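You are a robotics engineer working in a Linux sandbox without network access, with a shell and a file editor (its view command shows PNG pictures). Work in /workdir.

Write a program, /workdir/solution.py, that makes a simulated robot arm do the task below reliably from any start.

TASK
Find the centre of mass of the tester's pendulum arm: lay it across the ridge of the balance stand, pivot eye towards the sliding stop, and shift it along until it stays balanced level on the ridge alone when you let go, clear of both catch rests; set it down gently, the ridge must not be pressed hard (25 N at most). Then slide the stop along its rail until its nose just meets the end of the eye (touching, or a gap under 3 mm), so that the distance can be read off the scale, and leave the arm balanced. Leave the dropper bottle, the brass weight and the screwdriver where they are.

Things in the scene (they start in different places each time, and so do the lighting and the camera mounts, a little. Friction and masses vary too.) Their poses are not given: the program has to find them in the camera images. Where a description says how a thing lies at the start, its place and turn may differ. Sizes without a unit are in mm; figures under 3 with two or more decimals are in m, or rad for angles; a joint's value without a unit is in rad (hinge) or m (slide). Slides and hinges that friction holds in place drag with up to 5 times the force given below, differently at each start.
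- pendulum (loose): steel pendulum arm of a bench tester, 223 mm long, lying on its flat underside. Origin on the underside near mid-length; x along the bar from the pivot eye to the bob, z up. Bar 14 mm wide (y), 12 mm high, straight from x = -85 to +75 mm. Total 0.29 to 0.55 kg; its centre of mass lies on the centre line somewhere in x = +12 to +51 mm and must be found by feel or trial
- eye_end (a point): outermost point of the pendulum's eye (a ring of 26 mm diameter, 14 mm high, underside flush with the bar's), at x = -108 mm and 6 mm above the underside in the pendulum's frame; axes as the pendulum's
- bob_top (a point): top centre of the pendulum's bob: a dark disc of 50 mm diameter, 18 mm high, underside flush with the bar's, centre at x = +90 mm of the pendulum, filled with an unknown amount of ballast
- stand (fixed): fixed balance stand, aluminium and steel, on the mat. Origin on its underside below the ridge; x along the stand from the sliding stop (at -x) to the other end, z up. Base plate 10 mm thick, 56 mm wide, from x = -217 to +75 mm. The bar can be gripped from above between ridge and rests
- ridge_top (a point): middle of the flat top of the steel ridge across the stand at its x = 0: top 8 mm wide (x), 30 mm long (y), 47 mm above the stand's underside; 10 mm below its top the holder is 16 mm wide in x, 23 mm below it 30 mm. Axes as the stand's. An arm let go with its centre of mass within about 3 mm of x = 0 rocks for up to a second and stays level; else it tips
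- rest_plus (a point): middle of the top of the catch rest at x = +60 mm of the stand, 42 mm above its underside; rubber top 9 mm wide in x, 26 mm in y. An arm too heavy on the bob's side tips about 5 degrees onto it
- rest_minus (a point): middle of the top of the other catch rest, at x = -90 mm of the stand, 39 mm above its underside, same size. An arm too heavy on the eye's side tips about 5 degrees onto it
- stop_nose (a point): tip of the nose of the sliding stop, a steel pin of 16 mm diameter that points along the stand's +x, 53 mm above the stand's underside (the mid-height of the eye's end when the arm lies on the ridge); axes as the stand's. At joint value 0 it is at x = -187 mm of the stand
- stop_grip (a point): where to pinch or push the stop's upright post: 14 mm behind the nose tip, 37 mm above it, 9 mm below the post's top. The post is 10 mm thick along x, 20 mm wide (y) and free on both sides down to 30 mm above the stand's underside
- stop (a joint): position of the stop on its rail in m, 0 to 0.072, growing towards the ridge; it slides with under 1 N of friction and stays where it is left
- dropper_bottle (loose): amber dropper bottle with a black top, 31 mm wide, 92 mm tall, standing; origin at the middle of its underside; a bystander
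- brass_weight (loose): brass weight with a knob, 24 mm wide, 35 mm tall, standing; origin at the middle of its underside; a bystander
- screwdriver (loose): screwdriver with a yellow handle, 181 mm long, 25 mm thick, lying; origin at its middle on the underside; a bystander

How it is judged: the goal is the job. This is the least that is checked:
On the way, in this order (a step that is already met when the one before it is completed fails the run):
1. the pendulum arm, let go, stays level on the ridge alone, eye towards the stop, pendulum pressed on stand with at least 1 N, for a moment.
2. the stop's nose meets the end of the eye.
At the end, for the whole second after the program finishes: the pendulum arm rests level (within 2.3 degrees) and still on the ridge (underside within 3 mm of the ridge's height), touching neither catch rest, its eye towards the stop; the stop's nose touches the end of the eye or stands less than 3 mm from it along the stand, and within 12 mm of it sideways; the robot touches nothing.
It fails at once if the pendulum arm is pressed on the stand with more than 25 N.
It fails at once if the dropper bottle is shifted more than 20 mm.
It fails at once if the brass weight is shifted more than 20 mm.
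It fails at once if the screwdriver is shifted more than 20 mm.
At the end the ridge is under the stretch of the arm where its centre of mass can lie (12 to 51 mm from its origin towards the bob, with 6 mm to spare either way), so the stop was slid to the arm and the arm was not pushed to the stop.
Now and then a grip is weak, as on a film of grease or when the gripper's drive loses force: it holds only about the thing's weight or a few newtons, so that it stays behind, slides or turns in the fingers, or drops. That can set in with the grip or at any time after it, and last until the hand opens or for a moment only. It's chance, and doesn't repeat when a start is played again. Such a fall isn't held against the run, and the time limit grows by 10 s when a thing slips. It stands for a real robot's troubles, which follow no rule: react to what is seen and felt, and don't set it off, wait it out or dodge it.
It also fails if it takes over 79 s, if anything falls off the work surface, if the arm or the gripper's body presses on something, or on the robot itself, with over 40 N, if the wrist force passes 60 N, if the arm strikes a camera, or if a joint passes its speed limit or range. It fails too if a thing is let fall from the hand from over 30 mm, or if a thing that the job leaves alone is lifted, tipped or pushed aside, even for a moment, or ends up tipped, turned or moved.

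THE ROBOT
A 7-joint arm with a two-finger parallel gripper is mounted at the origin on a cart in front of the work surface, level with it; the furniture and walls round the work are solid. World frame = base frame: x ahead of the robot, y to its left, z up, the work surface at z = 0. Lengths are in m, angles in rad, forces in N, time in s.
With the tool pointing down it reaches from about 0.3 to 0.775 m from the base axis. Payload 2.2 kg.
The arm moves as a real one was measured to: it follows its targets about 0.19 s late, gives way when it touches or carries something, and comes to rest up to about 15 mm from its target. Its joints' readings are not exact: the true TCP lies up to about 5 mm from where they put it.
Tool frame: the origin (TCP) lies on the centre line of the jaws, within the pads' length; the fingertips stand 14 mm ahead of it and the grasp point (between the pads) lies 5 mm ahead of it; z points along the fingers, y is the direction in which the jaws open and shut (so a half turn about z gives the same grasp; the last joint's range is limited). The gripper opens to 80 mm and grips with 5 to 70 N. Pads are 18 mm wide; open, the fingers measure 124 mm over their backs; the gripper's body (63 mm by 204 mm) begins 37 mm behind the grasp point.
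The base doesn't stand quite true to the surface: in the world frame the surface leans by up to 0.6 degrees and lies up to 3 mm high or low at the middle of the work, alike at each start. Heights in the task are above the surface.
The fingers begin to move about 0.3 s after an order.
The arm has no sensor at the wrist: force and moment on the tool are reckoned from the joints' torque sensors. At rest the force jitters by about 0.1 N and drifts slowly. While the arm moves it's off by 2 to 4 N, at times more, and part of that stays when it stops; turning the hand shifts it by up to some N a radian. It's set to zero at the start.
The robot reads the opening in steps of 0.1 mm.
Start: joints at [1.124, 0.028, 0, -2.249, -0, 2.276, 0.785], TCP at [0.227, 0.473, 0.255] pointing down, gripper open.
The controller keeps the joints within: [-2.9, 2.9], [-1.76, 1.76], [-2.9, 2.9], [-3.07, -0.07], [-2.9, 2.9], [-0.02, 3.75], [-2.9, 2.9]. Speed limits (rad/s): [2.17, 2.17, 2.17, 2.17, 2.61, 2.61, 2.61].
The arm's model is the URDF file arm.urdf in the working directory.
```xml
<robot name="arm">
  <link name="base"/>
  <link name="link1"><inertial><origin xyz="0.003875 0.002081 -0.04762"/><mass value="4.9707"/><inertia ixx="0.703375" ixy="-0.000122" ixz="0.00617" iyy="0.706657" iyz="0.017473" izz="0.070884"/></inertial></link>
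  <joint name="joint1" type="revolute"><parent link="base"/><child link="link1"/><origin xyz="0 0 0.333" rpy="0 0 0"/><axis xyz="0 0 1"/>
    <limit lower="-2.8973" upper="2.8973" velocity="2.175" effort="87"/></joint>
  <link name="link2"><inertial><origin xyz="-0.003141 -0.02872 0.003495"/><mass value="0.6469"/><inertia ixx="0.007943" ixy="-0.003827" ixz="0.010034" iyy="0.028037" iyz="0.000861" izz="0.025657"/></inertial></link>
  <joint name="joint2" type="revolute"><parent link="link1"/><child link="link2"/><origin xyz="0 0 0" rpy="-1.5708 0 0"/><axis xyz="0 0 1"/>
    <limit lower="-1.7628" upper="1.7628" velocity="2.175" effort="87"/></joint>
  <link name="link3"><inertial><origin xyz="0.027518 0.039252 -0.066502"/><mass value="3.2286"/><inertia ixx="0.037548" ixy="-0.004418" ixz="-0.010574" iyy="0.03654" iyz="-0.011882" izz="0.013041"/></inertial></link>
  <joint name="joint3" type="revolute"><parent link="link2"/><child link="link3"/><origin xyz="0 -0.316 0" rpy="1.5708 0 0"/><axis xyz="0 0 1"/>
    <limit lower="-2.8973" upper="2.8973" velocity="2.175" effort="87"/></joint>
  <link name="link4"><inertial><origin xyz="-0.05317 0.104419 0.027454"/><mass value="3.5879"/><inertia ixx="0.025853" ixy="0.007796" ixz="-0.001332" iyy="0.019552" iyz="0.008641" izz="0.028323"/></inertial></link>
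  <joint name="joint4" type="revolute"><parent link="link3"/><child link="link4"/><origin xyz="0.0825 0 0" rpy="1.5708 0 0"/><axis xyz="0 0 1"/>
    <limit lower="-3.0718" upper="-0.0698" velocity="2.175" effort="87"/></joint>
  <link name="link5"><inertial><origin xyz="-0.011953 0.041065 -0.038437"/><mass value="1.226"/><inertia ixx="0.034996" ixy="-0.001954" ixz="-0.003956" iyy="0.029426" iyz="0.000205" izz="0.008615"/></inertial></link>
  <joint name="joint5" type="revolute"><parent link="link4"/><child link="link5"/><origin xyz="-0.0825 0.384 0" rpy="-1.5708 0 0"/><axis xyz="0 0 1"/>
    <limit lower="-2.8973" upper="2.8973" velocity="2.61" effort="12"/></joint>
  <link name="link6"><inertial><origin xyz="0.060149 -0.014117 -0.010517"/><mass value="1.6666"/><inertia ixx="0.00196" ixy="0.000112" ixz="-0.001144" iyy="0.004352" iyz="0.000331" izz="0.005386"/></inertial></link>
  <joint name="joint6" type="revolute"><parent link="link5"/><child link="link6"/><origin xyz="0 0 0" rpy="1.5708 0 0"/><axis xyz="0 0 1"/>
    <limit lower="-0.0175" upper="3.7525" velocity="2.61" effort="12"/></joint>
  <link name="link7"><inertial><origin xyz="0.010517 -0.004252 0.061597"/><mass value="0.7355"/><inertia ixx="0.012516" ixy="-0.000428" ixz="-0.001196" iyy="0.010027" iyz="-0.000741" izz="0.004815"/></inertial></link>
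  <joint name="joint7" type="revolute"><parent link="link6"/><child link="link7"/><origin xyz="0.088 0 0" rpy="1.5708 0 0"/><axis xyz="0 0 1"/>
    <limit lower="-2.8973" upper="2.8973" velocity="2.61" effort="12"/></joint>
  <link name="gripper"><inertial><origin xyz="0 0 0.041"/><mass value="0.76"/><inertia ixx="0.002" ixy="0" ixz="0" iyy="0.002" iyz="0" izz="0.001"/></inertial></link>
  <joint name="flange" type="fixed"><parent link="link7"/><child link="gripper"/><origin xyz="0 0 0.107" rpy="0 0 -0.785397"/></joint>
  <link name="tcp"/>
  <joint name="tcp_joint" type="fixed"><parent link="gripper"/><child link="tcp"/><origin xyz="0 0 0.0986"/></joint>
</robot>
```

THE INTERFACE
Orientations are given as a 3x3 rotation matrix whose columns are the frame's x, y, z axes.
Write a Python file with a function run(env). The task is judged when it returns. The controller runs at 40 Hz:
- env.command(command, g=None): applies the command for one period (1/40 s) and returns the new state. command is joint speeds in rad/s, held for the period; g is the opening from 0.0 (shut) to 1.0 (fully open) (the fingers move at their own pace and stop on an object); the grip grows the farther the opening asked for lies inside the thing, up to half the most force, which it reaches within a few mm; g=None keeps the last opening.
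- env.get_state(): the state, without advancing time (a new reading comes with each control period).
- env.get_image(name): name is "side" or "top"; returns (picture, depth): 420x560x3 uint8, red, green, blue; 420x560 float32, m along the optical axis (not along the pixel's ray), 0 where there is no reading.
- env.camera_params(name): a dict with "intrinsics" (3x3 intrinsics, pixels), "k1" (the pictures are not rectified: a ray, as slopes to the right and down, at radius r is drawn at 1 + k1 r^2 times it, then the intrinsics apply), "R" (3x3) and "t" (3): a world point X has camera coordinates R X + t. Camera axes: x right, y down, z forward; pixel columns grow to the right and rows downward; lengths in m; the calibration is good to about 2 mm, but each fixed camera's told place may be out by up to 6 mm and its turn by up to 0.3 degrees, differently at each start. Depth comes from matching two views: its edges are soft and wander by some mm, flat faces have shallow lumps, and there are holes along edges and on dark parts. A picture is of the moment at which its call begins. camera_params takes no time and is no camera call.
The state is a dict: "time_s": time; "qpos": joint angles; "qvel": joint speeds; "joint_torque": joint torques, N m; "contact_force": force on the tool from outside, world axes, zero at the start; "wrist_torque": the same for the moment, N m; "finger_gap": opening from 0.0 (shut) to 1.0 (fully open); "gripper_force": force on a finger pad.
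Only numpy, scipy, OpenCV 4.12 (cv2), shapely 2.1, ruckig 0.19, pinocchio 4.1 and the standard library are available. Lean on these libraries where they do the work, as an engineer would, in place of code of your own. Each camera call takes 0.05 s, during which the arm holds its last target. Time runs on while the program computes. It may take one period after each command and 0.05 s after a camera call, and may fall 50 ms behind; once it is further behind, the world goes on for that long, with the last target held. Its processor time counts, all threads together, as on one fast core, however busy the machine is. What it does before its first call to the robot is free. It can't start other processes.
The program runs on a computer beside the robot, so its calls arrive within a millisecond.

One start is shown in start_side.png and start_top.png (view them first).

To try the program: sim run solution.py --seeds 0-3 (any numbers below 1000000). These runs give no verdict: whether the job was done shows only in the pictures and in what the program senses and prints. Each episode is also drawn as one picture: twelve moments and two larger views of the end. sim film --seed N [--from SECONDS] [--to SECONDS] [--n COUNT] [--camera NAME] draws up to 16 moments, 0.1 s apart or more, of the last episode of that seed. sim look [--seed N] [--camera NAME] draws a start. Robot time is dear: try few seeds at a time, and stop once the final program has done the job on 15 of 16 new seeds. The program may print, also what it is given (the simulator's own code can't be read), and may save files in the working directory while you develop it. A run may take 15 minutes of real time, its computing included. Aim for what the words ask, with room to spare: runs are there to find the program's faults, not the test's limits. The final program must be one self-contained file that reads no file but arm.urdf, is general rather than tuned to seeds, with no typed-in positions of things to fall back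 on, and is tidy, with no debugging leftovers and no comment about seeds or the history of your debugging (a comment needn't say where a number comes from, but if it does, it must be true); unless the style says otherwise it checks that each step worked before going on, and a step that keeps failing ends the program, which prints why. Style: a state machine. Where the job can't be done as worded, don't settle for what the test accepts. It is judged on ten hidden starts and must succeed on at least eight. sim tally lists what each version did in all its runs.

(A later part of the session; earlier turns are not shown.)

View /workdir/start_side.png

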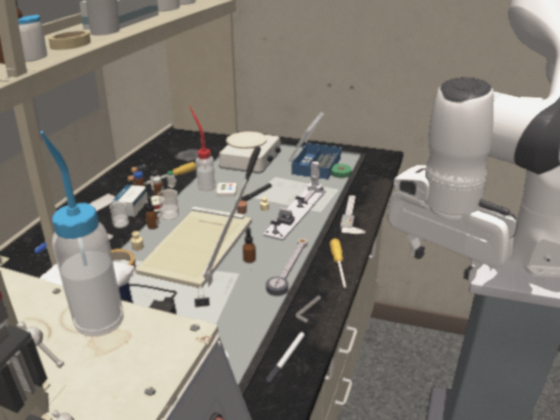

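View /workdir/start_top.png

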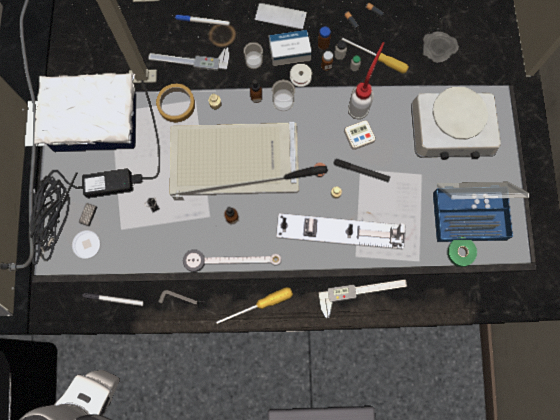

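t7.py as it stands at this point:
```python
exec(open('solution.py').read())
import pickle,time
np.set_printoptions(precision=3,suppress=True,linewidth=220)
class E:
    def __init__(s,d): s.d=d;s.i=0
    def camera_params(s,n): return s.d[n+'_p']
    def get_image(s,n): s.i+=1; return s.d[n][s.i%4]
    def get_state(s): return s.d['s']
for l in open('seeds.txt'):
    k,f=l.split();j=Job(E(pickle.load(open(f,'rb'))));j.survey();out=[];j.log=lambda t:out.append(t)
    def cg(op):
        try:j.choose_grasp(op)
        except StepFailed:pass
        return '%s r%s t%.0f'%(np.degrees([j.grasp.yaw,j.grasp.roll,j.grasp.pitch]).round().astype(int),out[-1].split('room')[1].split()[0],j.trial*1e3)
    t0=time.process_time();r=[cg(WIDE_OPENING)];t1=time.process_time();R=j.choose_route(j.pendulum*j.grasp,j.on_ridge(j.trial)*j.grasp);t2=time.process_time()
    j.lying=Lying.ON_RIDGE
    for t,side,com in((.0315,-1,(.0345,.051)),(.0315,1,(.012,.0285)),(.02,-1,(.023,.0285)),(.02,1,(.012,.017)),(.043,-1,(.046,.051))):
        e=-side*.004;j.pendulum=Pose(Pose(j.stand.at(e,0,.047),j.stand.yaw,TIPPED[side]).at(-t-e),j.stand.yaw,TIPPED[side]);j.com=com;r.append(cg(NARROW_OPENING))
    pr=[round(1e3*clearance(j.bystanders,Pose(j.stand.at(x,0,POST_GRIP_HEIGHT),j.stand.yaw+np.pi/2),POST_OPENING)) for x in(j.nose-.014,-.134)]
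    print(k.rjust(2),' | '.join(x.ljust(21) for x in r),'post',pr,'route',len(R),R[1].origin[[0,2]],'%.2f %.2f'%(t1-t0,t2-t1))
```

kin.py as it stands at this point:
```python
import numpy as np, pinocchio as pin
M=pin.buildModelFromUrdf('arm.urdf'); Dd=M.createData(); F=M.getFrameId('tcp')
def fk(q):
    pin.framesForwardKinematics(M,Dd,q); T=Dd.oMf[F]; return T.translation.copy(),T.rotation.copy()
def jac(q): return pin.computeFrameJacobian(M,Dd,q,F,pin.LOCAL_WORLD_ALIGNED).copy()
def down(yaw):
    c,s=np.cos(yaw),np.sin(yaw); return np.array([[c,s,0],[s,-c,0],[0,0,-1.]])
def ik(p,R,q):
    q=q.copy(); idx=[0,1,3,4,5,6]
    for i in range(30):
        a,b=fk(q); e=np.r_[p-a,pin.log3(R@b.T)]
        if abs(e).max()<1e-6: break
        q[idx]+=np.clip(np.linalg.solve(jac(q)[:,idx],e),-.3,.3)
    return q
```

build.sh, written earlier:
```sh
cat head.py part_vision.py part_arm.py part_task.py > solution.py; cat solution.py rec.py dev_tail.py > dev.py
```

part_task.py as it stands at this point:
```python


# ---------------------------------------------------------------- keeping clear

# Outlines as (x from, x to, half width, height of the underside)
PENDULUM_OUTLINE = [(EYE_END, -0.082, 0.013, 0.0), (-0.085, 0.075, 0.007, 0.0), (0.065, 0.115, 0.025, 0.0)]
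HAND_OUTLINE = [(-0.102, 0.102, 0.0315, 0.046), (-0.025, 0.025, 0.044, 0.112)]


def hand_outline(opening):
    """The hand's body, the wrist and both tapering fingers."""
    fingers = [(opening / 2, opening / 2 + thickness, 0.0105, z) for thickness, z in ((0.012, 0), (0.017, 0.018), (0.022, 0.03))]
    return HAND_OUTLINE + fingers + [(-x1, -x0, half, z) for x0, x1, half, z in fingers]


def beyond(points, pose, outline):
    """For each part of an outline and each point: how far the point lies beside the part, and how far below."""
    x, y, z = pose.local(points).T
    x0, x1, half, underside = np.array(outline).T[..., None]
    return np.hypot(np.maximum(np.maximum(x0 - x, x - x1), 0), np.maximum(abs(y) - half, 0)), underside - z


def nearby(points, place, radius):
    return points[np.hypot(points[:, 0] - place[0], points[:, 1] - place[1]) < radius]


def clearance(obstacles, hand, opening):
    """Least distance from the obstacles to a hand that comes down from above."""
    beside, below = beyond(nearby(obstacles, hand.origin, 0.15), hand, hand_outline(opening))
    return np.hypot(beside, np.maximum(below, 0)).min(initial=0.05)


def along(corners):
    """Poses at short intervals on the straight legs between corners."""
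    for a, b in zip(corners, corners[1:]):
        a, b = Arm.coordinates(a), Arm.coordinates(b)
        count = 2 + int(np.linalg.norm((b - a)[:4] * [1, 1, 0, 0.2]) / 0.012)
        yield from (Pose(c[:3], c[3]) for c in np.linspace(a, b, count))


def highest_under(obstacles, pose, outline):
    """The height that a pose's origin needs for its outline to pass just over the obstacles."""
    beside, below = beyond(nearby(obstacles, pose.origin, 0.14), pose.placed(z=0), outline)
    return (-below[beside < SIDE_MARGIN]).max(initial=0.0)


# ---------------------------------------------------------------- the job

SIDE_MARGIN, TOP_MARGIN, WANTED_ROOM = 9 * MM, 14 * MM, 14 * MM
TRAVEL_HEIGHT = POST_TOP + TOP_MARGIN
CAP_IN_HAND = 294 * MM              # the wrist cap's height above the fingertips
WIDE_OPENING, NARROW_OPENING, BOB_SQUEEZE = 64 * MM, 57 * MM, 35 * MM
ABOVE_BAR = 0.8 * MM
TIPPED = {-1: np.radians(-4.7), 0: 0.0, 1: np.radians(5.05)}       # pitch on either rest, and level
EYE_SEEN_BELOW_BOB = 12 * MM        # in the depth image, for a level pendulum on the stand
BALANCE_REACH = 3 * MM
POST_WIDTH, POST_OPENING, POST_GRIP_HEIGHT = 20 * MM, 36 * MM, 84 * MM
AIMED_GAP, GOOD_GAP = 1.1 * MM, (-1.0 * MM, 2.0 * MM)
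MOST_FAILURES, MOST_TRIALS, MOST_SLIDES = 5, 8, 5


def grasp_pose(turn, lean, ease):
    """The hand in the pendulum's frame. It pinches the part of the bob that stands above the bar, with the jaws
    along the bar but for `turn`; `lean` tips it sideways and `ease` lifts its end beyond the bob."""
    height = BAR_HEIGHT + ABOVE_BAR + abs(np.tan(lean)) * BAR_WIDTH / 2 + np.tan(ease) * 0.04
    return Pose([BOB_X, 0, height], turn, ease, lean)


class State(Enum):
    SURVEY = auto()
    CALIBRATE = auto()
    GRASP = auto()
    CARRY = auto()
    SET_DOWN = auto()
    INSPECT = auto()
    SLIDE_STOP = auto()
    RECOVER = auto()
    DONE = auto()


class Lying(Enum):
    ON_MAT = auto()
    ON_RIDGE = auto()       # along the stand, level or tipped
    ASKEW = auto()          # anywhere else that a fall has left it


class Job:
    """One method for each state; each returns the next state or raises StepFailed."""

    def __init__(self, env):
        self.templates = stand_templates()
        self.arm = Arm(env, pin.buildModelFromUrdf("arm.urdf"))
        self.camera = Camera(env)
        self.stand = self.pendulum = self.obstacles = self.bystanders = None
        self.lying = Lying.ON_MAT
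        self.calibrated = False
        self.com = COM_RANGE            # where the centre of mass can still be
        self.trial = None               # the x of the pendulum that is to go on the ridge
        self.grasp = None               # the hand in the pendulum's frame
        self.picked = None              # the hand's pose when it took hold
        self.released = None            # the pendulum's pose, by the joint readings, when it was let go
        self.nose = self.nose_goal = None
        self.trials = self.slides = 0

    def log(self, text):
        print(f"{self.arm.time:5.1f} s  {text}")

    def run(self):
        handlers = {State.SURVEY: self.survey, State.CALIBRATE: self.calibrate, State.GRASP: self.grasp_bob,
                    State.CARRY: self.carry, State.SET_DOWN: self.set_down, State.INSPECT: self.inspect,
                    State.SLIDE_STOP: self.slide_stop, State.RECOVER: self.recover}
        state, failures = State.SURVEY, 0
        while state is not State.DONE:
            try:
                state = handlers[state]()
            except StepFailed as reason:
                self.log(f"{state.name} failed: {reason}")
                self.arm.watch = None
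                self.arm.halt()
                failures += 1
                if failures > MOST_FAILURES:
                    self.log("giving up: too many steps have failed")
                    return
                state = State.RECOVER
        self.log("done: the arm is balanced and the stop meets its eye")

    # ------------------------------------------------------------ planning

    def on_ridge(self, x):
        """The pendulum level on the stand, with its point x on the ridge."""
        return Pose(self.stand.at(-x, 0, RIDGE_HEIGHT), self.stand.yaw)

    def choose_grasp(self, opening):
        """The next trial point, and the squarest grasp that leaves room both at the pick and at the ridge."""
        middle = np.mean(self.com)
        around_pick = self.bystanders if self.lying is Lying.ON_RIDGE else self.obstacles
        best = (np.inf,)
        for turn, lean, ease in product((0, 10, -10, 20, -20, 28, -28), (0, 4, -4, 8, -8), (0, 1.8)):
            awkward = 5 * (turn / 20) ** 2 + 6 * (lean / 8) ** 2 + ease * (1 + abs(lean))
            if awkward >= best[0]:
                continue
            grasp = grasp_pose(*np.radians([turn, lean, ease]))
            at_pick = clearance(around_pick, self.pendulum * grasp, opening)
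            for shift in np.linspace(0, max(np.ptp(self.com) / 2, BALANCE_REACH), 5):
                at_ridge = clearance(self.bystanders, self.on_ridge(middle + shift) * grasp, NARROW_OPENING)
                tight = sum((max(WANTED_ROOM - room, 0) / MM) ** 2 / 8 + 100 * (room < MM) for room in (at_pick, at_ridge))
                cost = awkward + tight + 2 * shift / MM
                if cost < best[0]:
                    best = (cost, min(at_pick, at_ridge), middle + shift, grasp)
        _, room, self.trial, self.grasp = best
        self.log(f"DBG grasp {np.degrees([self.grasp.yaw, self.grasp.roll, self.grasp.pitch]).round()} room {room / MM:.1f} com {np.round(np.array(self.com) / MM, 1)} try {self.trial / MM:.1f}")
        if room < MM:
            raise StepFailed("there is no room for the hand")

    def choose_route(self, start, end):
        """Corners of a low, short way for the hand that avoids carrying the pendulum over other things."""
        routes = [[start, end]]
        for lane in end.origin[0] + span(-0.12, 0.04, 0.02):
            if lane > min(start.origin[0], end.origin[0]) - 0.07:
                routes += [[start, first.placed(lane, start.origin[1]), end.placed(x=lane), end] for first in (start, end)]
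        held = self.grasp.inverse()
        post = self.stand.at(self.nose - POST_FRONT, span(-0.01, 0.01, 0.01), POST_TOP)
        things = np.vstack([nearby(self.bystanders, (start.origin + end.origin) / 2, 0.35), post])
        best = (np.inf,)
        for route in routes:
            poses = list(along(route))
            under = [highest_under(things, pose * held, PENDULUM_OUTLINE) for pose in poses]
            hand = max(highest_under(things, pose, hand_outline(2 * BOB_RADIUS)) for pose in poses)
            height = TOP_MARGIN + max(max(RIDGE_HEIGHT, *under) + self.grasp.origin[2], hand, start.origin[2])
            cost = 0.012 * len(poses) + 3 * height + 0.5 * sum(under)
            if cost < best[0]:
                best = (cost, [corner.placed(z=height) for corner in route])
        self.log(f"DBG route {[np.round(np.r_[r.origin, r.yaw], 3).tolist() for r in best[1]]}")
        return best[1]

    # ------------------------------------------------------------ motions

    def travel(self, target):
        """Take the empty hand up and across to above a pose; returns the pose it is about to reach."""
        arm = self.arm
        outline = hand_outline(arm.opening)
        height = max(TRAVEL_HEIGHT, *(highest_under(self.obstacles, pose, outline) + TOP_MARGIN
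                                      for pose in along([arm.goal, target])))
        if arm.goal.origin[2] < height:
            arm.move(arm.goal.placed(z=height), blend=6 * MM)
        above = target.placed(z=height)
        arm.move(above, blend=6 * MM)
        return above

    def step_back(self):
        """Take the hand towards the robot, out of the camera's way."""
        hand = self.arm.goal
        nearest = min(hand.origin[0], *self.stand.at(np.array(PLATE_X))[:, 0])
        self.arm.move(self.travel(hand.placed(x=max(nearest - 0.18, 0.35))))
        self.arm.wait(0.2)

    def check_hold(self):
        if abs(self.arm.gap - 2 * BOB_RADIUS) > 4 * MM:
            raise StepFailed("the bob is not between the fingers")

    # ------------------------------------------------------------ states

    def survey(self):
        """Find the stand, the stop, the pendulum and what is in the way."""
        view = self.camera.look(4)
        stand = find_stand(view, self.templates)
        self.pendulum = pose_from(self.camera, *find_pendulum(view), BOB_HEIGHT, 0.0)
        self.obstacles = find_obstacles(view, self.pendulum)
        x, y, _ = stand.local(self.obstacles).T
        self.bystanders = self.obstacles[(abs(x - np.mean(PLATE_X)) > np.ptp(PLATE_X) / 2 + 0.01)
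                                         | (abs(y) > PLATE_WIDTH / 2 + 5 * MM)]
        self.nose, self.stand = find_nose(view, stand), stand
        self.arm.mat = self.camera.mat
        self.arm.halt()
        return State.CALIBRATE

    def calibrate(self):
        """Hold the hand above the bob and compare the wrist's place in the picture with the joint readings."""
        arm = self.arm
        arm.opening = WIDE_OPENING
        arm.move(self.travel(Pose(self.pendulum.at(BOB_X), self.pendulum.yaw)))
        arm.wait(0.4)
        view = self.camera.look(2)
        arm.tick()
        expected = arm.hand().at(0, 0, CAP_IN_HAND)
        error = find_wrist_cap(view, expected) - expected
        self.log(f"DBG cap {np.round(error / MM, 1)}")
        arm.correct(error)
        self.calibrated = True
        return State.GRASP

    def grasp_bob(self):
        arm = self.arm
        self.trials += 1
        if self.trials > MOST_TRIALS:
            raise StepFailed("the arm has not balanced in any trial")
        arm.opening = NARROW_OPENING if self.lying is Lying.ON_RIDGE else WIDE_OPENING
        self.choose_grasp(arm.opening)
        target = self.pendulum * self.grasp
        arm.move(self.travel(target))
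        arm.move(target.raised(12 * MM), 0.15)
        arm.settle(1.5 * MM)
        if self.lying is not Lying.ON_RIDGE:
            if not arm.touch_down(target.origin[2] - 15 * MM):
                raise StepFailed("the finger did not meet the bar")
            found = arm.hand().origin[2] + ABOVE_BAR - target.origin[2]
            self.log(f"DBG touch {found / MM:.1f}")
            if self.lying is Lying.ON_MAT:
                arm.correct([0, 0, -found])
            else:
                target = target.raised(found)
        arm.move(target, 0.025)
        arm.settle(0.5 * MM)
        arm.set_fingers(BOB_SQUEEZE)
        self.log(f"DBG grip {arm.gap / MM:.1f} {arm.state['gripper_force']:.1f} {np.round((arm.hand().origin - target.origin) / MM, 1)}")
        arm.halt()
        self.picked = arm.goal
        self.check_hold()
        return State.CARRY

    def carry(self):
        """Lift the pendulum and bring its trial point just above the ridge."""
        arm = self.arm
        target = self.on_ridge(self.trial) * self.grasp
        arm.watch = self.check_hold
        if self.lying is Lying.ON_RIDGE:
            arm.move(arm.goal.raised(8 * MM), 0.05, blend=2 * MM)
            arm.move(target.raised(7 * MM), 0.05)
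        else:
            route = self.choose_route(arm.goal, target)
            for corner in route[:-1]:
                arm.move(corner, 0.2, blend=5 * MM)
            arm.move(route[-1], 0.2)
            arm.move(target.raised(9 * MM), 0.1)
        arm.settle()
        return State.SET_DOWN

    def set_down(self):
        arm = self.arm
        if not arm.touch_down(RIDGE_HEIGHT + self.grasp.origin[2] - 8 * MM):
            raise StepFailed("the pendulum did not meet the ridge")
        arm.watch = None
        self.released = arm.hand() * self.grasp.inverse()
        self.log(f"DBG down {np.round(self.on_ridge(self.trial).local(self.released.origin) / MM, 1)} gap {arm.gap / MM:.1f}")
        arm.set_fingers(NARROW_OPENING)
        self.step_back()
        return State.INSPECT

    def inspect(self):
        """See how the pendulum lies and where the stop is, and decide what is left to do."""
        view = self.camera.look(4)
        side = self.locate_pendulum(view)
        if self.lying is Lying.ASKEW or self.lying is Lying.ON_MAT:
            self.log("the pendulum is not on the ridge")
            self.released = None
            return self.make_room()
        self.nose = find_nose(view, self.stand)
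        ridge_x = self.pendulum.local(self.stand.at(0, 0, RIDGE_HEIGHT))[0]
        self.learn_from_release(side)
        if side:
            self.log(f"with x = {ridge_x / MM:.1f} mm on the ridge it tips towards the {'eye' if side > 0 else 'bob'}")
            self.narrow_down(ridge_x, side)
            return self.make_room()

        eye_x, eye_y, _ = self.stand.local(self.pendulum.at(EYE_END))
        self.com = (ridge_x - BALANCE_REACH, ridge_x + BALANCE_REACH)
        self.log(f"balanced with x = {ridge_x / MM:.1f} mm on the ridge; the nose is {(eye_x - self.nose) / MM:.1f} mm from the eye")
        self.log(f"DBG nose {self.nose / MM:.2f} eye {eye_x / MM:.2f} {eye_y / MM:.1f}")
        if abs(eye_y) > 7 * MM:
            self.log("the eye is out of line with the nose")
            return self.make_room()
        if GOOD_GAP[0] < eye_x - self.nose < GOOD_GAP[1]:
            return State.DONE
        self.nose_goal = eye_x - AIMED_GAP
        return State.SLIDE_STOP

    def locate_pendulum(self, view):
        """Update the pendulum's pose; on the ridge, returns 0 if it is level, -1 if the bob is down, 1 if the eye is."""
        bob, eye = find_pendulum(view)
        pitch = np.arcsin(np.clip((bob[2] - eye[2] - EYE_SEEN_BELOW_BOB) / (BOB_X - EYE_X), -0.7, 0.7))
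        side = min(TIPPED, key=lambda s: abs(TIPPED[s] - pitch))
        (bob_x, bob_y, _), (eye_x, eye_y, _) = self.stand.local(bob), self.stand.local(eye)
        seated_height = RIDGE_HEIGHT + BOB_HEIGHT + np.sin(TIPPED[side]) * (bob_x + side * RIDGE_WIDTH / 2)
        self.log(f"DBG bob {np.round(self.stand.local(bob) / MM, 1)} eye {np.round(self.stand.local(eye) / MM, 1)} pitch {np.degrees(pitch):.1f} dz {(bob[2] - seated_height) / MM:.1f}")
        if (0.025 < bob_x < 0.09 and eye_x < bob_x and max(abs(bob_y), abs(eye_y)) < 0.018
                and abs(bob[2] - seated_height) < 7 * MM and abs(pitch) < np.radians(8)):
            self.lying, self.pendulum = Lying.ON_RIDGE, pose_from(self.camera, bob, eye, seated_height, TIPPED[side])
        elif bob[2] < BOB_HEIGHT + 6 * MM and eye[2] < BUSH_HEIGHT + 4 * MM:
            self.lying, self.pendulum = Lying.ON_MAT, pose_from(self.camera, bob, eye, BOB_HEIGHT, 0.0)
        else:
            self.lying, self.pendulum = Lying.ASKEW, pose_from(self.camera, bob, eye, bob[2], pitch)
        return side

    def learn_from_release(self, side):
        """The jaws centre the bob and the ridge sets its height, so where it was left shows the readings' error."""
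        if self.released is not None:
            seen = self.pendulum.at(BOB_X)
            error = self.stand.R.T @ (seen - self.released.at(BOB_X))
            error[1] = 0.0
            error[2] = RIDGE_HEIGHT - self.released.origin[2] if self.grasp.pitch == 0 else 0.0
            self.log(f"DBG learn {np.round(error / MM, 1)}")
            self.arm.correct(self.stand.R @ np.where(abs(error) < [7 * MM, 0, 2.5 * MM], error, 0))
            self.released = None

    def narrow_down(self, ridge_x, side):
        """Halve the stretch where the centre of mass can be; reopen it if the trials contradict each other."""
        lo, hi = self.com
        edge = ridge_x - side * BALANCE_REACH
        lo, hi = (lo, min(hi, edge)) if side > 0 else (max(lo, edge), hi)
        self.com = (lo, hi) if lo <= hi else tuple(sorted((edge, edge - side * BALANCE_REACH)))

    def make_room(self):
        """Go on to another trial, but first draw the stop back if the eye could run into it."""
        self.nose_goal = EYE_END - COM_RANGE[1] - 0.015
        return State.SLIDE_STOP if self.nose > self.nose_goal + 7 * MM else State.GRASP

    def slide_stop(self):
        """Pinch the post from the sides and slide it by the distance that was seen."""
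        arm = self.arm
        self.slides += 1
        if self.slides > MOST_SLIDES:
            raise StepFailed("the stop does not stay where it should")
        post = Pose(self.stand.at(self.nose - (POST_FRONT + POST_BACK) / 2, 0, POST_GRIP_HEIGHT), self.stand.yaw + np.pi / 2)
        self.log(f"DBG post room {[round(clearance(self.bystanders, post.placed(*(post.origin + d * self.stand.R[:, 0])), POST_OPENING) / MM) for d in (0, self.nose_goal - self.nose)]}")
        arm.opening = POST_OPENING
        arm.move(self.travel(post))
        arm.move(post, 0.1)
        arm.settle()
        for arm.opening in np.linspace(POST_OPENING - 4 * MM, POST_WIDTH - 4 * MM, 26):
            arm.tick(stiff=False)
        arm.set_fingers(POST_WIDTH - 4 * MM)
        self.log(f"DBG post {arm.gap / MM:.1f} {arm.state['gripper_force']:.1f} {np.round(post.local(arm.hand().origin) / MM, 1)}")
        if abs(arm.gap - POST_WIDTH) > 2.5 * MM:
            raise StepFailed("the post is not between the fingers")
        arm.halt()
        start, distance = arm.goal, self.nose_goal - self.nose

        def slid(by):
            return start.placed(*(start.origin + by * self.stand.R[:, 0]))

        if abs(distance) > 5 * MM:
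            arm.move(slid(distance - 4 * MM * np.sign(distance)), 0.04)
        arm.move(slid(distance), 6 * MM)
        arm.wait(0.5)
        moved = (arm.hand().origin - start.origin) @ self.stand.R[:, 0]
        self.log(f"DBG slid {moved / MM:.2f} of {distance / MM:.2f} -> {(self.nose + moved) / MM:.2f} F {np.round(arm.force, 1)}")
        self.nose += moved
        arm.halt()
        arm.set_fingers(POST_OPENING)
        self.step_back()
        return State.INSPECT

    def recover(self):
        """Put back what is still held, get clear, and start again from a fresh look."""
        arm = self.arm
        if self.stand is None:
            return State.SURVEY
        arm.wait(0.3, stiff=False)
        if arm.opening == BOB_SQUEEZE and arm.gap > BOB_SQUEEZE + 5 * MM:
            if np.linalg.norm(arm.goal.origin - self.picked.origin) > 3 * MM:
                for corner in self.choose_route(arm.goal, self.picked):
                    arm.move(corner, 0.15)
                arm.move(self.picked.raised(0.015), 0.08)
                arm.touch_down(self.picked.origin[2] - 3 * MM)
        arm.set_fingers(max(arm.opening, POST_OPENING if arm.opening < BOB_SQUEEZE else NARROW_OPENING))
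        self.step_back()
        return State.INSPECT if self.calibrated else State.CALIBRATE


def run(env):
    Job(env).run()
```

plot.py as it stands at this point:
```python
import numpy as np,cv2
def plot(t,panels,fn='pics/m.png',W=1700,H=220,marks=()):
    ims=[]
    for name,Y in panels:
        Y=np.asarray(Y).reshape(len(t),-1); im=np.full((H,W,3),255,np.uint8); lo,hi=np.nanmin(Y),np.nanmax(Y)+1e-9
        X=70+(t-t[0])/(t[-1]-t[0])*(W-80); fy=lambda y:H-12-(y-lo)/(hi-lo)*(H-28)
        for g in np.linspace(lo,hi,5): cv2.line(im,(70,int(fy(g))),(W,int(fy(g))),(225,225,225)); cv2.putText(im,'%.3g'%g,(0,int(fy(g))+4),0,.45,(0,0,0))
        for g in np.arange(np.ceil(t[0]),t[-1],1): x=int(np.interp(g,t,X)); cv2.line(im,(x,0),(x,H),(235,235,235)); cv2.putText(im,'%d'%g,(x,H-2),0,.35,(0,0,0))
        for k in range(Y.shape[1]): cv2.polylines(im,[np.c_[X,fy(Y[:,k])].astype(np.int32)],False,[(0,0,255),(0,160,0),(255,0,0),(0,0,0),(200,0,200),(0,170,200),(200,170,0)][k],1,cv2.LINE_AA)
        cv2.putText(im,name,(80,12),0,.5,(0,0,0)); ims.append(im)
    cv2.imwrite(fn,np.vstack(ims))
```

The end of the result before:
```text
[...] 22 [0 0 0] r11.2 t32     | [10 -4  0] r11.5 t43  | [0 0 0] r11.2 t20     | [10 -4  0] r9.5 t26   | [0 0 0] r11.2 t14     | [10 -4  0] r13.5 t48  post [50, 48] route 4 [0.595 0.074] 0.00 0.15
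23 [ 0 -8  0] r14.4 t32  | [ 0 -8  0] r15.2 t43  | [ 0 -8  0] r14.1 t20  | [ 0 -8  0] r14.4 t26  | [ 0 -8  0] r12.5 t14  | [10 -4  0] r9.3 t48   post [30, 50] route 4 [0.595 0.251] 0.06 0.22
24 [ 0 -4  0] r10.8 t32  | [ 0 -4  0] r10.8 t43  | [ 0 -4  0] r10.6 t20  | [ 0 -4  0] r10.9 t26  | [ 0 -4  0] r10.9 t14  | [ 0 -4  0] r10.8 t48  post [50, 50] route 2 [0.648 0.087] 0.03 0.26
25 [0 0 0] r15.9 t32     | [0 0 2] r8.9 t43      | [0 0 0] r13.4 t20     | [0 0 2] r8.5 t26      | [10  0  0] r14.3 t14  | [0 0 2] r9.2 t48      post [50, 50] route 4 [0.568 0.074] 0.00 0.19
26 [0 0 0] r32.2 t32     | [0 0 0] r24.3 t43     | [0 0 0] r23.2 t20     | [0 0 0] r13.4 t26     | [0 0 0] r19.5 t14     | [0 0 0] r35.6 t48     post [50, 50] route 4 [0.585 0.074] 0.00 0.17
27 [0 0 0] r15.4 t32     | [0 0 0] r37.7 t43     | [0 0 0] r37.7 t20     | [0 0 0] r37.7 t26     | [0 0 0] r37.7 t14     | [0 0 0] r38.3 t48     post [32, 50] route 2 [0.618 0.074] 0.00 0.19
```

```bash
cd /workdir; python - <<'E'
s=open('part_task.py').read()
a=s.index("def beyond(");b=s.index("def nearby(")
s=s[:a]+'''def beyond(points, pose, outline):
    """For each part of an outline and each point: how far the point lies beside the column in which the part
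    comes down, and how far below the part."""
    x, y, z = pose.local(points).T
    x0, x1, half, underside = np.array(outline).T[..., None]
    below = (underside - z) / pose.R[2, 2]
    x, y = x + below * pose.R[2, 0], y + below * pose.R[2, 1]
    return np.hypot(np.maximum(np.maximum(x0 - x, x - x1), 0), np.maximum(abs(y) - half, 0)), below


'''+s[b:]
s=s.replace("HAND_OUTLINE = [(-0.102, 0.102, 0.0315, 0.046), (-0.025, 0.025, 0.044, 0.112)]","HAND_OUTLINE = [(-0.102, 0.102, 0.0315, 0.046), (-0.102, 0.102, 0.0315, 0.09), (-0.025, 0.025, 0.044, 0.112)]\nSIDE_MARGIN, TOP_MARGIN = 10 * MM, 14 * MM")
s=s.replace("SIDE_MARGIN, TOP_MARGIN, WANTED_ROOM = 9 * MM, 14 * MM, 14 * MM","WANTED_ROOM = 14 * MM")
s=s.replace("Pose(c[:3], c[3]) for c","Pose(c[:3], *c[3:]) for c")
a=s.index("def highest_under(");b=s.index("# ---------------------------------------------------------------- the job")
s=s[:a]+'''def needed_heights(obstacles, poses, outline):
    """For each pose of a way, the height at which an outline passes just over the obstacles.
    What stands within the side margin of either end only must not be approached more closely than it is there."""
    gaps = [beyond(obstacles, pose.placed(z=0), outline) for pose in poses]
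    margin = SIDE_MARGIN
    for beside, _ in (gaps[0], gaps[-1]):
        margin = np.where(beside > 2 * MM, np.minimum(margin, beside - MM), margin)
    return [(-below[beside < margin]).max(initial=0.0) for beside, below in gaps]


'''+s[b:]
s=s.replace('''        things = np.vstack([nearby(self.bystanders, (start.origin + end.origin) / 2, 0.35), post])
''','''        things = np.vstack([nearby(self.bystanders, (start.origin + end.origin) / 2, 0.35), post])
        things = things[things[:, 2] > 0.027]
''').replace('''            under = [highest_under(things, pose * held, PENDULUM_OUTLINE) for pose in poses]
            hand = max(highest_under(things, pose, hand_outline(2 * BOB_RADIUS)) for pose in poses)
''','''            under = needed_heights(things, [pose * held for pose in poses], PENDULUM_OUTLINE)
            hand = max(needed_heights(things, poses, hand_outline(2 * BOB_RADIUS)))
''').replace('''        outline = hand_outline(arm.opening)
        height = max(TRAVEL_HEIGHT, *(highest_under(self.obstacles, pose, outline) + TOP_MARGIN
                                      for pose in along([arm.goal, target])))
''','''        tall = self.obstacles[self.obstacles[:, 2] > POST_TOP]
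        needed = needed_heights(tall, list(along([arm.goal, target])), hand_outline(arm.opening))
        height = TOP_MARGIN + max(POST_TOP, *needed)
''').replace("TRAVEL_HEIGHT = POST_TOP + TOP_MARGIN\n","")
open('part_task.py','w').write(s)
E
sh build.sh; python t7.py
cat > dev_tail.py <<'E'

_Job=Job
PROBE=True
def run(env):
    import traceback
    np.set_printoptions(suppress=True,linewidth=200)
    class Lazy(Rec):
        def __init__(s,env): s.e=env;s.L=[];s.I=[];s.t=0;s.extra=lambda:None;s.p={}
        def camera_params(s,n): s.p[n]=s.e.camera_params(n);return s.p[n]
    r=Lazy(env);j=_Job(r);a=j.arm
    r.extra=lambda:np.r_[Arm.coordinates(a.hand())[:5],Arm.coordinates(a.hand(a.expected))[:5]]
    try:
        j.run()
        if PROBE and j.slides and a.time<62:
            e0=j.stand.local(j.pendulum.at(EYE_END))[0];n0=j.nose;j.nose_goal=e0+.0012;j.slides=0;j.slide_stop();n1=j.nose
            v=j.camera.look(4);side=j.locate_pendulum(v);e1=j.stand.local(j.pendulum.at(EYE_END))[0]
            print('PROBE seen gap %.2f true gap %.2f, seen when touching %.2f side %d'%((e0-n0)*1e3,(n1-n0-e1+e0)*1e3,(e1-find_nose(v,j.stand))*1e3,side))
    except Exception: print(traceback.format_exc())
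    print('end',a.time);r.save('r')
E
sh build.sh; sim run dev.py --seeds 1-3
```

```text
 0 [0 0 0] r11.6 t32     | [ 0 -4  0] r8.7 t43   | [0 0 0] r11.6 t20     | [ 0 -4  0] r8.7 t26   | [0 0 0] r11.6 t14     | [0 0 0] r9.5 t48      post [50, 15] route 4 [0.555 0.074] 0.01 0.39
 1 [0 0 0] r10.4 t32     | [0 0 2] r6.0 t43      | [-20   4   0] r4.1 t20 | [10 -8  0] r4.1 t26   | [10 -8  0] r2.4 t14   | [0 0 2] r6.4 t48      post [50, 18] route 4 [0.577 0.074] 0.01 0.26
 2 [0 0 0] r27.2 t32     | [0 0 0] r23.6 t43     | [0 0 0] r27.2 t20     | [0 0 0] r23.6 t26     | [0 0 0] r27.2 t14     | [0 0 0] r23.6 t48     post [50, 50] route 2 [0.608 0.074] 0.00 0.26
 3 [0 0 2] r11.4 t32     | [0 0 2] r6.2 t43      | [20 -4  0] r11.0 t20  | [20 -4  0] r5.4 t26   | [20 -4  0] r8.0 t14   | [0 0 2] r6.7 t48      post [50, 46] route 4 [0.582 0.075] 0.02 0.32
 4 [0 0 0] r12.0 t32     | [-20   4   0] r13.1 t43 | [0 0 0] r12.0 t20     | [-20   4   0] r9.7 t26 | [0 0 0] r12.0 t14     | [-20   0   0] r12.4 t48 post [28, 50] route 4 [0.532 0.121] 0.00 0.17
 5 [0 0 0] r12.1 t32     | [0 0 0] r19.2 t43     | [0 0 0] r19.2 t20     | [0 0 0] r18.5 t26     | [0 0 0] r18.5 t14     | [0 0 0] r19.2 t48     post [13, 50] route 4 [0.615 0.074] 0.00 0.18
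 6 [0 0 0] r19.4 t32     | [0 0 0] r18.5 t43     | [0 0 0] r18.5 t20     | [0 0 0] r18.0 t26     | [0 0 0] r19.5 t14     | [0 0 0] r18.5 t48     post [23, 50] route 2 [0.637 0.074] 0.00 0.35
 7 [0 0 0] r12.7 t32     | [10  0  0] r20.1 t43  | [0 0 0] r12.7 t20     | [10  0  0] r18.1 t26  | [0 0 0] r12.7 t14     | [10  0  0] r22.1 t48  post [50, 50] route 2 [0.608 0.074] 0.00 0.19
 8 [ 0 -8  0] r13.2 t32  | [ 0 -8  0] r6.2 t43   | [ 0 -8  0] r13.2 t20  | [ 0 -8  0] r6.2 t26   | [ 0 -8  0] r13.2 t14  | [ 0 -8  0] r6.2 t48   post [50, 50] route 4 [0.614 0.075] 0.07 0.26
 9 [0 0 0] r50.0 t32     | [0 0 0] r50.0 t43     | [0 0 0] r50.0 t20     | [0 0 0] r50.0 t26     | [0 0 0] r50.0 t14     | [0 0 0] r50.0 t48     post [50, 50] route 2 [0.575 0.074] 0.00 0.25
10 [0 0 0] r18.3 t32     | [0 0 0] r11.7 t43     | [0 0 0] r18.3 t20     | [0 0 0] r11.7 t26     | [0 0 0] r18.3 t14     | [0 0 0] r11.7 t48     post [50, 50] route 2 [0.604 0.074] 0.00 0.33
11 [0 0 0] r12.8 t32     | [28  0  0] r11.2 t43  | [0 0 0] r12.8 t20     | [0 0 2] r5.0 t26      | [0 0 0] r12.8 t14     | [20 -4  0] r9.6 t48   post [32, 50] route 4 [0.527 0.074] 0.00 0.25
12 [0 0 0] r19.2 t32     | [0 0 0] r22.2 t43     | [0 0 0] r22.2 t20     | [0 0 0] r23.0 t26     | [0 0 0] r22.3 t14     | [0 0 0] r22.2 t48     post [50, 50] route 2 [0.634 0.074] 0.00 0.36
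13 [0 0 0] r14.7 t32     | [20  0  0] r15.9 t43  | [0 0 0] r14.7 t20     | [20  0  0] r12.0 t26  | [0 0 0] r14.7 t14     | [10 -4  0] r10.0 t48  post [36, 50] route 4 [0.553 0.118] 0.00 0.26
14 [0 0 0] r12.4 t32     | [0 0 0] r12.4 t43     | [0 0 0] r12.4 t20     | [-10   0   0] r10.5 t26 | [0 0 0] r12.4 t14     | [0 0 0] r12.4 t48     post [46, 50] route 4 [0.601 0.074] 0.00 0.29
15 [0 0 0] r23.8 t32     | [0 0 0] r21.8 t43     | [0 0 0] r22.9 t20     | [0 0 0] r13.8 t26     | [0 0 0] r20.6 t14     | [0 0 0] r23.8 t48     post [43, 50] route 4 [0.59  0.074] 0.00 0.35
16 [0 0 0] r11.3 t32     | [10 -4  0] r10.1 t43  | [0 0 0] r11.3 t20     | [10 -4  0] r8.4 t26   | [0 0 0] r11.3 t14     | [10 -4  0] r11.9 t48  post [50, 32] route 4 [0.608 0.074] 0.00 0.21
17 [0 0 0] r13.3 t32     | [0 0 0] r11.2 t43     | [0 0 0] r11.2 t20     | [10  0  0] r12.6 t26  | [0 0 0] r11.2 t14     | [0 0 0] r14.0 t48     post [19, 50] route 2 [0.638 0.074] 0.00 0.39
18 [0 0 0] r50.0 t32     | [0 0 0] r50.0 t43     | [0 0 0] r50.0 t20     | [0 0 0] r48.0 t26     | [0 0 0] r47.8 t14     | [0 0 0] r50.0 t48     post [15, 50] route 2 [0.601 0.074] 0.00 0.41
19 [ 0 -4  0] r15.0 t32  | [0 0 2] r8.2 t43      | [ 0 -4  0] r15.6 t20  | [0 0 2] r7.8 t26      | [0 0 0] r11.3 t14     | [0 0 2] r8.6 t48      post [50, 50] route 4 [0.57  0.074] 0.02 0.16
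20 [0 0 0] r24.0 t32     | [0 0 0] r19.4 t43     | [0 0 0] r24.0 t20     | [0 0 0] r19.4 t26     | [0 0 0] r24.0 t14     | [0 0 0] r19.4 t48     post [50, 50] route 4 [0.563 0.074] 0.00 0.26
21 [0 0 0] r36.2 t32     | [0 0 0] r32.1 t43     | [0 0 0] r36.2 t20     | [0 0 0] r32.1 t26     | [0 0 0] r36.2 t14     | [0 0 0] r32.1 t48     post [50, 50] route 2 [0.62  0.074] 0.00 0.26
22 [0 0 0] r11.2 t32     | [10 -4  0] r11.6 t43  | [0 0 0] r11.2 t20     | [10 -4  0] r9.7 t26   | [0 0 0] r11.2 t14     | [10 -4  0] r13.6 t48  post [50, 48] route 4 [0.595 0.074] 0.00 0.17
23 [ 0 -8  0] r12.4 t32  | [ 0 -8  0] r11.8 t43  | [ 0 -8  0] r11.8 t20  | [ 0 -8  0] r11.8 t26  | [ 0 -8  0] r11.8 t14  | [ 0 -8  0] r12.9 t48  post [30, 50] route 4 [0.595 0.075] 0.07 0.25
24 [ 0 -4  0] r10.7 t32  | [ 0 -4  0] r10.2 t43  | [ 0 -4  0] r10.2 t20  | [ 0 -4  0] r11.0 t26  | [ 0 -4  0] r10.7 t14  | [ 0 -4  0] r10.2 t48  post [50, 50] route 2 [0.648 0.074] 0.03 0.38
25 [0 0 0] r15.9 t32     | [0 0 2] r8.9 t43      | [0 0 0] r13.4 t20     | [0 0 2] r8.5 t26      | [10  0  0] r14.3 t14  | [0 0 2] r9.3 t48      post [50, 50] route 4 [0.568 0.074] 0.00 0.21
26 [0 0 0] r32.2 t32     | [0 0 0] r24.3 t43     | [0 0 0] r23.2 t20     | [0 0 0] r13.4 t26     | [0 0 0] r19.5 t14     | [0 0 0] r35.6 t48     post [50, 50] route 4 [0.585 0.074] 0.00 0.25
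27 [0 0 0] r15.4 t32     | [0 0 0] r37.7 t43     | [0 0 0] r37.7 t20     | [0 0 0] r37.7 t26     | [0 0 0] r37.7 t14     | [0 0 0] r38.3 t48     post [32, 50] route 4 [0.578 0.074] 0.00 0.31
seed 1: ran (49.21 s, 0.63 s of it while the program computed)
  peaks (forces smoothed over 0.04 s; joint_speed as a share of its limit): {'wrist_N': 4.88, 'joint_speed': 0.65}
  printed:
      2.7 s  DBG cap [-4.5  4.6  0.9]
      2.7 s  DBG grasp [0. 0. 0.] room 10.6 com [12. 51.] try 31.5
      5.3 s  DBG touch 2.9
      7.1 s  DBG grip 48.1 35.0 [ 0.6  0.6 -0.1]
      7.1 s  DBG route [[0.614, 0.388, 0.074, 1.326], [0.577, 0.388, 0.074, 1.326], [0.577, 0.165, 0.074, 1.705], [0.637, 0.165, 0.074, 1.705]]
     12.0 s  DBG down [ 0.1 -0.   0.8] gap 48.1
     14.3 s  DBG bob [61.2 -3.8 71.8] eye [-123.7    0.    42.5] pitch 5.4 dz 1.0
     14.3 s  DBG learn [ 4.1  0.  -0.8]
     14.3 s  with x = 26.9 mm on the ridge it tips towards the eye
     14.3 s  DBG grasp [0. 0. 2.] room 5.8 com [12.  23.9] try 23.9
     17.9 s  DBG grip 47.4 34.1 [0.2 0.1 0.1]
     20.2 s  DBG down [0.1 0.9 0.3] gap 47.4
     22.6 s  DBG bob [65.2  1.3 72. ] eye [-120.2    0.4   43.8] pitch 5.0 dz 0.9
     22.6 s  DBG learn [0.6 0.  0. ]
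     22.6 s  with x = 22.9 mm on the ridge it tips towards the eye
     22.6 s  DBG grasp [10. -8.  0.] room 3.1 com [12.  19.9] try 15.9
     26.2 s  DBG grip 47.7 35.0 [0.3 0.1 0. ]
     28.6 s  DBG down [ 0.4 -0.3  0.1] gap 47.7
     31.0 s  DBG bob [74.  -0.7 66.1] eye [-112.6   -3.6   48.9] pitch 1.6 dz 1.1
     31.0 s  DBG learn [-0.4  0.  -0.1]
     31.0 s  balanced with x = 16.0 mm on the ridge; the nose is 59.7 mm from the eye
     31.0 s  DBG nose -183.68 eye -123.97 -1.4
     31.0 s  DBG post room [50, 23]
     35.7 s  DBG post 19.6 35.0 [-0.8  0.   0.2]
     38.4 s  DBG slid 58.50 of 58.61 -> -125.18 F [ 3.7  0.7 -1.2]
     40.9 s  DBG bob [74.1 -0.6 66.3] eye [-112.6   -3.4   49.9] pitch 1.4 dz 1.3
     40.9 s  balanced with x = 16.0 mm on the ridge; the nose is 1.6 mm from the eye
     40.9 s  DBG nose -125.56 eye -123.95 -1.4
     40.9 s  done: the arm is balanced and the stop meets its eye
     40.9 s  DBG post room [23, 21]
     44.2 s  DBG post 19.6 35.0 [-1.1 -0.2  0.2]
     45.2 s  DBG slid 2.28 of 2.81 -> -123.28 F [-1.8 -0.7  1.2]
     47.6 s  DBG bob [74.  -0.6 66.6] eye [-113.    -4.    47.1] pitch 2.3 dz 1.6
    PROBE seen gap 1.61 true gap 2.29, seen when touching -0.54 side 0
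    end 47.6417
    data/r_455121.pkl
seed 2: ran (22.73 s, 0.26 s of it while the program computed)
  peaks (forces smoothed over 0.04 s; joint_speed as a share of its limit): {'wrist_N': 1.4, 'joint_speed': 0.5}
  printed:
      2.6 s  CALIBRATE failed: the wrist is not seen where it should be
      6.4 s  CALIBRATE failed: the wrist is not seen where it should be
     10.1 s  CALIBRATE failed: the wrist is not seen where it should be
     13.9 s  CALIBRATE failed: the wrist is not seen where it should be
     17.6 s  CALIBRATE failed: the wrist is not seen where it should be
     21.4 s  CALIBRATE failed: the wrist is not seen where it should be
     21.4 s  giving up: too many steps have failed
    end 21.3833
    data/r_549692.pkl
seed 3: ran (48.68 s, 0.96 s of it while the program computed)
  peaks (forces smoothed over 0.04 s; joint_speed as a share of its limit): {'wrist_N': 4.89, 'joint_speed': 0.65}
  printed:
      2.5 s  DBG cap [ 0.5 -4.6  1.9]
      2.5 s  DBG grasp [0. 0. 0.] room 9.8 com [12. 51.] try 31.5
      5.3 s  DBG touch 1.4
      7.1 s  DBG grip 48.3 35.0 [ 0.4  0.6 -0.5]
      7.1 s  DBG route [[0.564, 0.403, 0.074, 1.537], [0.582, 0.403, 0.074, 1.537], [0.582, 0.131, 0.074, 1.597], [0.622, 0.131, 0.074, 1.597]]
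     12.1 s  DBG down [ 0.  -0.4 -1.4] gap 48.3
     14.5 s  DBG bob [58.5 -3.3 71.5] eye [-126.5   -0.1   43.2] pitch 5.1 dz 1.0
     14.5 s  DBG learn [1.5 0.  1.4]
     14.5 s  with x = 29.6 mm on the ridge it tips towards the eye
     14.5 s  DBG grasp [20. -4.  0.] room 10.2 com [12.  26.6] try 19.3
     18.1 s  DBG grip 48.0 35.0 [0.3 0.2 0.1]
     20.7 s  DBG down [ 0.2 -0.2 -0.4] gap 48.0
     23.1 s  DBG bob [72.7  0.3 61. ] eye [-113.    -2.9   61.5] pitch -3.9 dz 1.6
     23.1 s  DBG learn [0.3 0.  0.4]
     23.1 s  with x = 18.6 mm on the ridge it tips towards the bob
     23.1 s  DBG grasp [20. -8.  0.] room 5.2 com [21.6 26.6] try 24.1
     26.8 s  DBG grip 48.0 35.0 [ 0.4 -0.2  0.3]
     28.9 s  DBG down [-0.  -0.1 -0.2] gap 48.0
     31.3 s  DBG bob [66.5 -0.2 66.7] eye [-119.4   -1.7   52.4] pitch 0.7 dz 1.7
     31.3 s  DBG learn [0.6 0.  0.2]
     31.3 s  balanced with x = 23.5 mm on the ridge; the nose is 54.7 mm from the eye
     31.3 s  DBG nose -186.16 eye -131.50 -0.4
     31.3 s  DBG post room [50, 50]
     35.5 s  DBG post 19.6 35.0 [-2.   0.1  0.4]
     38.1 s  DBG slid 53.50 of 53.56 -> -132.66 F [ 0.4 -2.5  0.5]
     40.5 s  DBG bob [66.5 -0.3 66.6] eye [-119.3   -1.6   53.2] pitch 0.4 dz 1.6
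     40.5 s  balanced with x = 23.5 mm on the ridge; the nose is 1.7 mm from the eye
     40.5 s  DBG nose -133.14 eye -131.49 -0.4
     40.5 s  done: the arm is balanced and the stop meets its eye
     40.5 s  DBG post room [50, 50]
     43.7 s  DBG post 19.6 35.0 [-2.3  0.1  0.1]
     44.8 s  DBG slid 2.32 of 2.85 -> -130.82 F [-2.4 -2.2 -0. ]
     47.1 s  DBG bob [66.5 -0.2 67. ] eye [-119.2   -1.4   54. ] pitch 0.3 dz 2.0
    PROBE seen gap 1.65 true gap 2.32, seen when touching -0.37 side 0
    end 47.1083
    data/r_468501.pkl
seed 1 drawn, picture: /workdir/pics/film_34_1.png
seed 2 drawn, picture: /workdir/pics/film_34_2.png
seed 3 drawn, picture: /workdir/pics/film_34_3.png
3 run
```

```bash
cd /workdir; cat > t8.py <<'E'
exec(open('solution.py').read())
import pickle,sys
from kin import fk
np.set_printoptions(precision=4,suppress=True,linewidth=180)
out=[]
for f in sys.argv[1:]:
    p,L,I=pickle.load(open(f,'rb'))
    class E:
        i=-1
        def camera_params(s,n): return p[n]
        def get_image(s,n): s.i+=1; return I[s.i][2:]
    e=E();c=Camera(e);c.look(4)
    v=c.look(2);t=I[e.i][0];q=[l for l in L if l[0]['time_s']>t][0][0]['qpos'];a,R=fk(q);w=c.mat.local(a-R[:,2]*.28);h=top_height(v,w,.015);print(w,h);w[2]=h
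    xs=span(-.07,.07,.0003);A=v.patch(v.grey,Pose(w,0),xs,xs,0);A[::8,233]=255;A[233,::8]=255;out.append(A)
    try:print(find_wrist_cap(v,w)-w)
    except StepFailed as x:print(x)
cv2.imwrite('pics/m.png',np.hstack(out).clip(0,255).astype(np.uint8))
E
python t8.py data/r_*.pkl
```

View /workdir/pics/m.png

View /workdir/pics/film_34_1.png

```text
[0.6082 0.3855 0.6742] 0.6741735339164734
[-0.0016 -0.001   0.0003]
[0.6132 0.3894 0.4054] 0.40538185834884644
[-0.0045  0.0046  0.0009]
[0.5632 0.4038 0.4059] 0.40790989995002747
[ 0.0005 -0.0046 -0.0001]
[0.5906 0.4004 0.4061] 0.4096008837223053
the wrist is not seen where it should be
```

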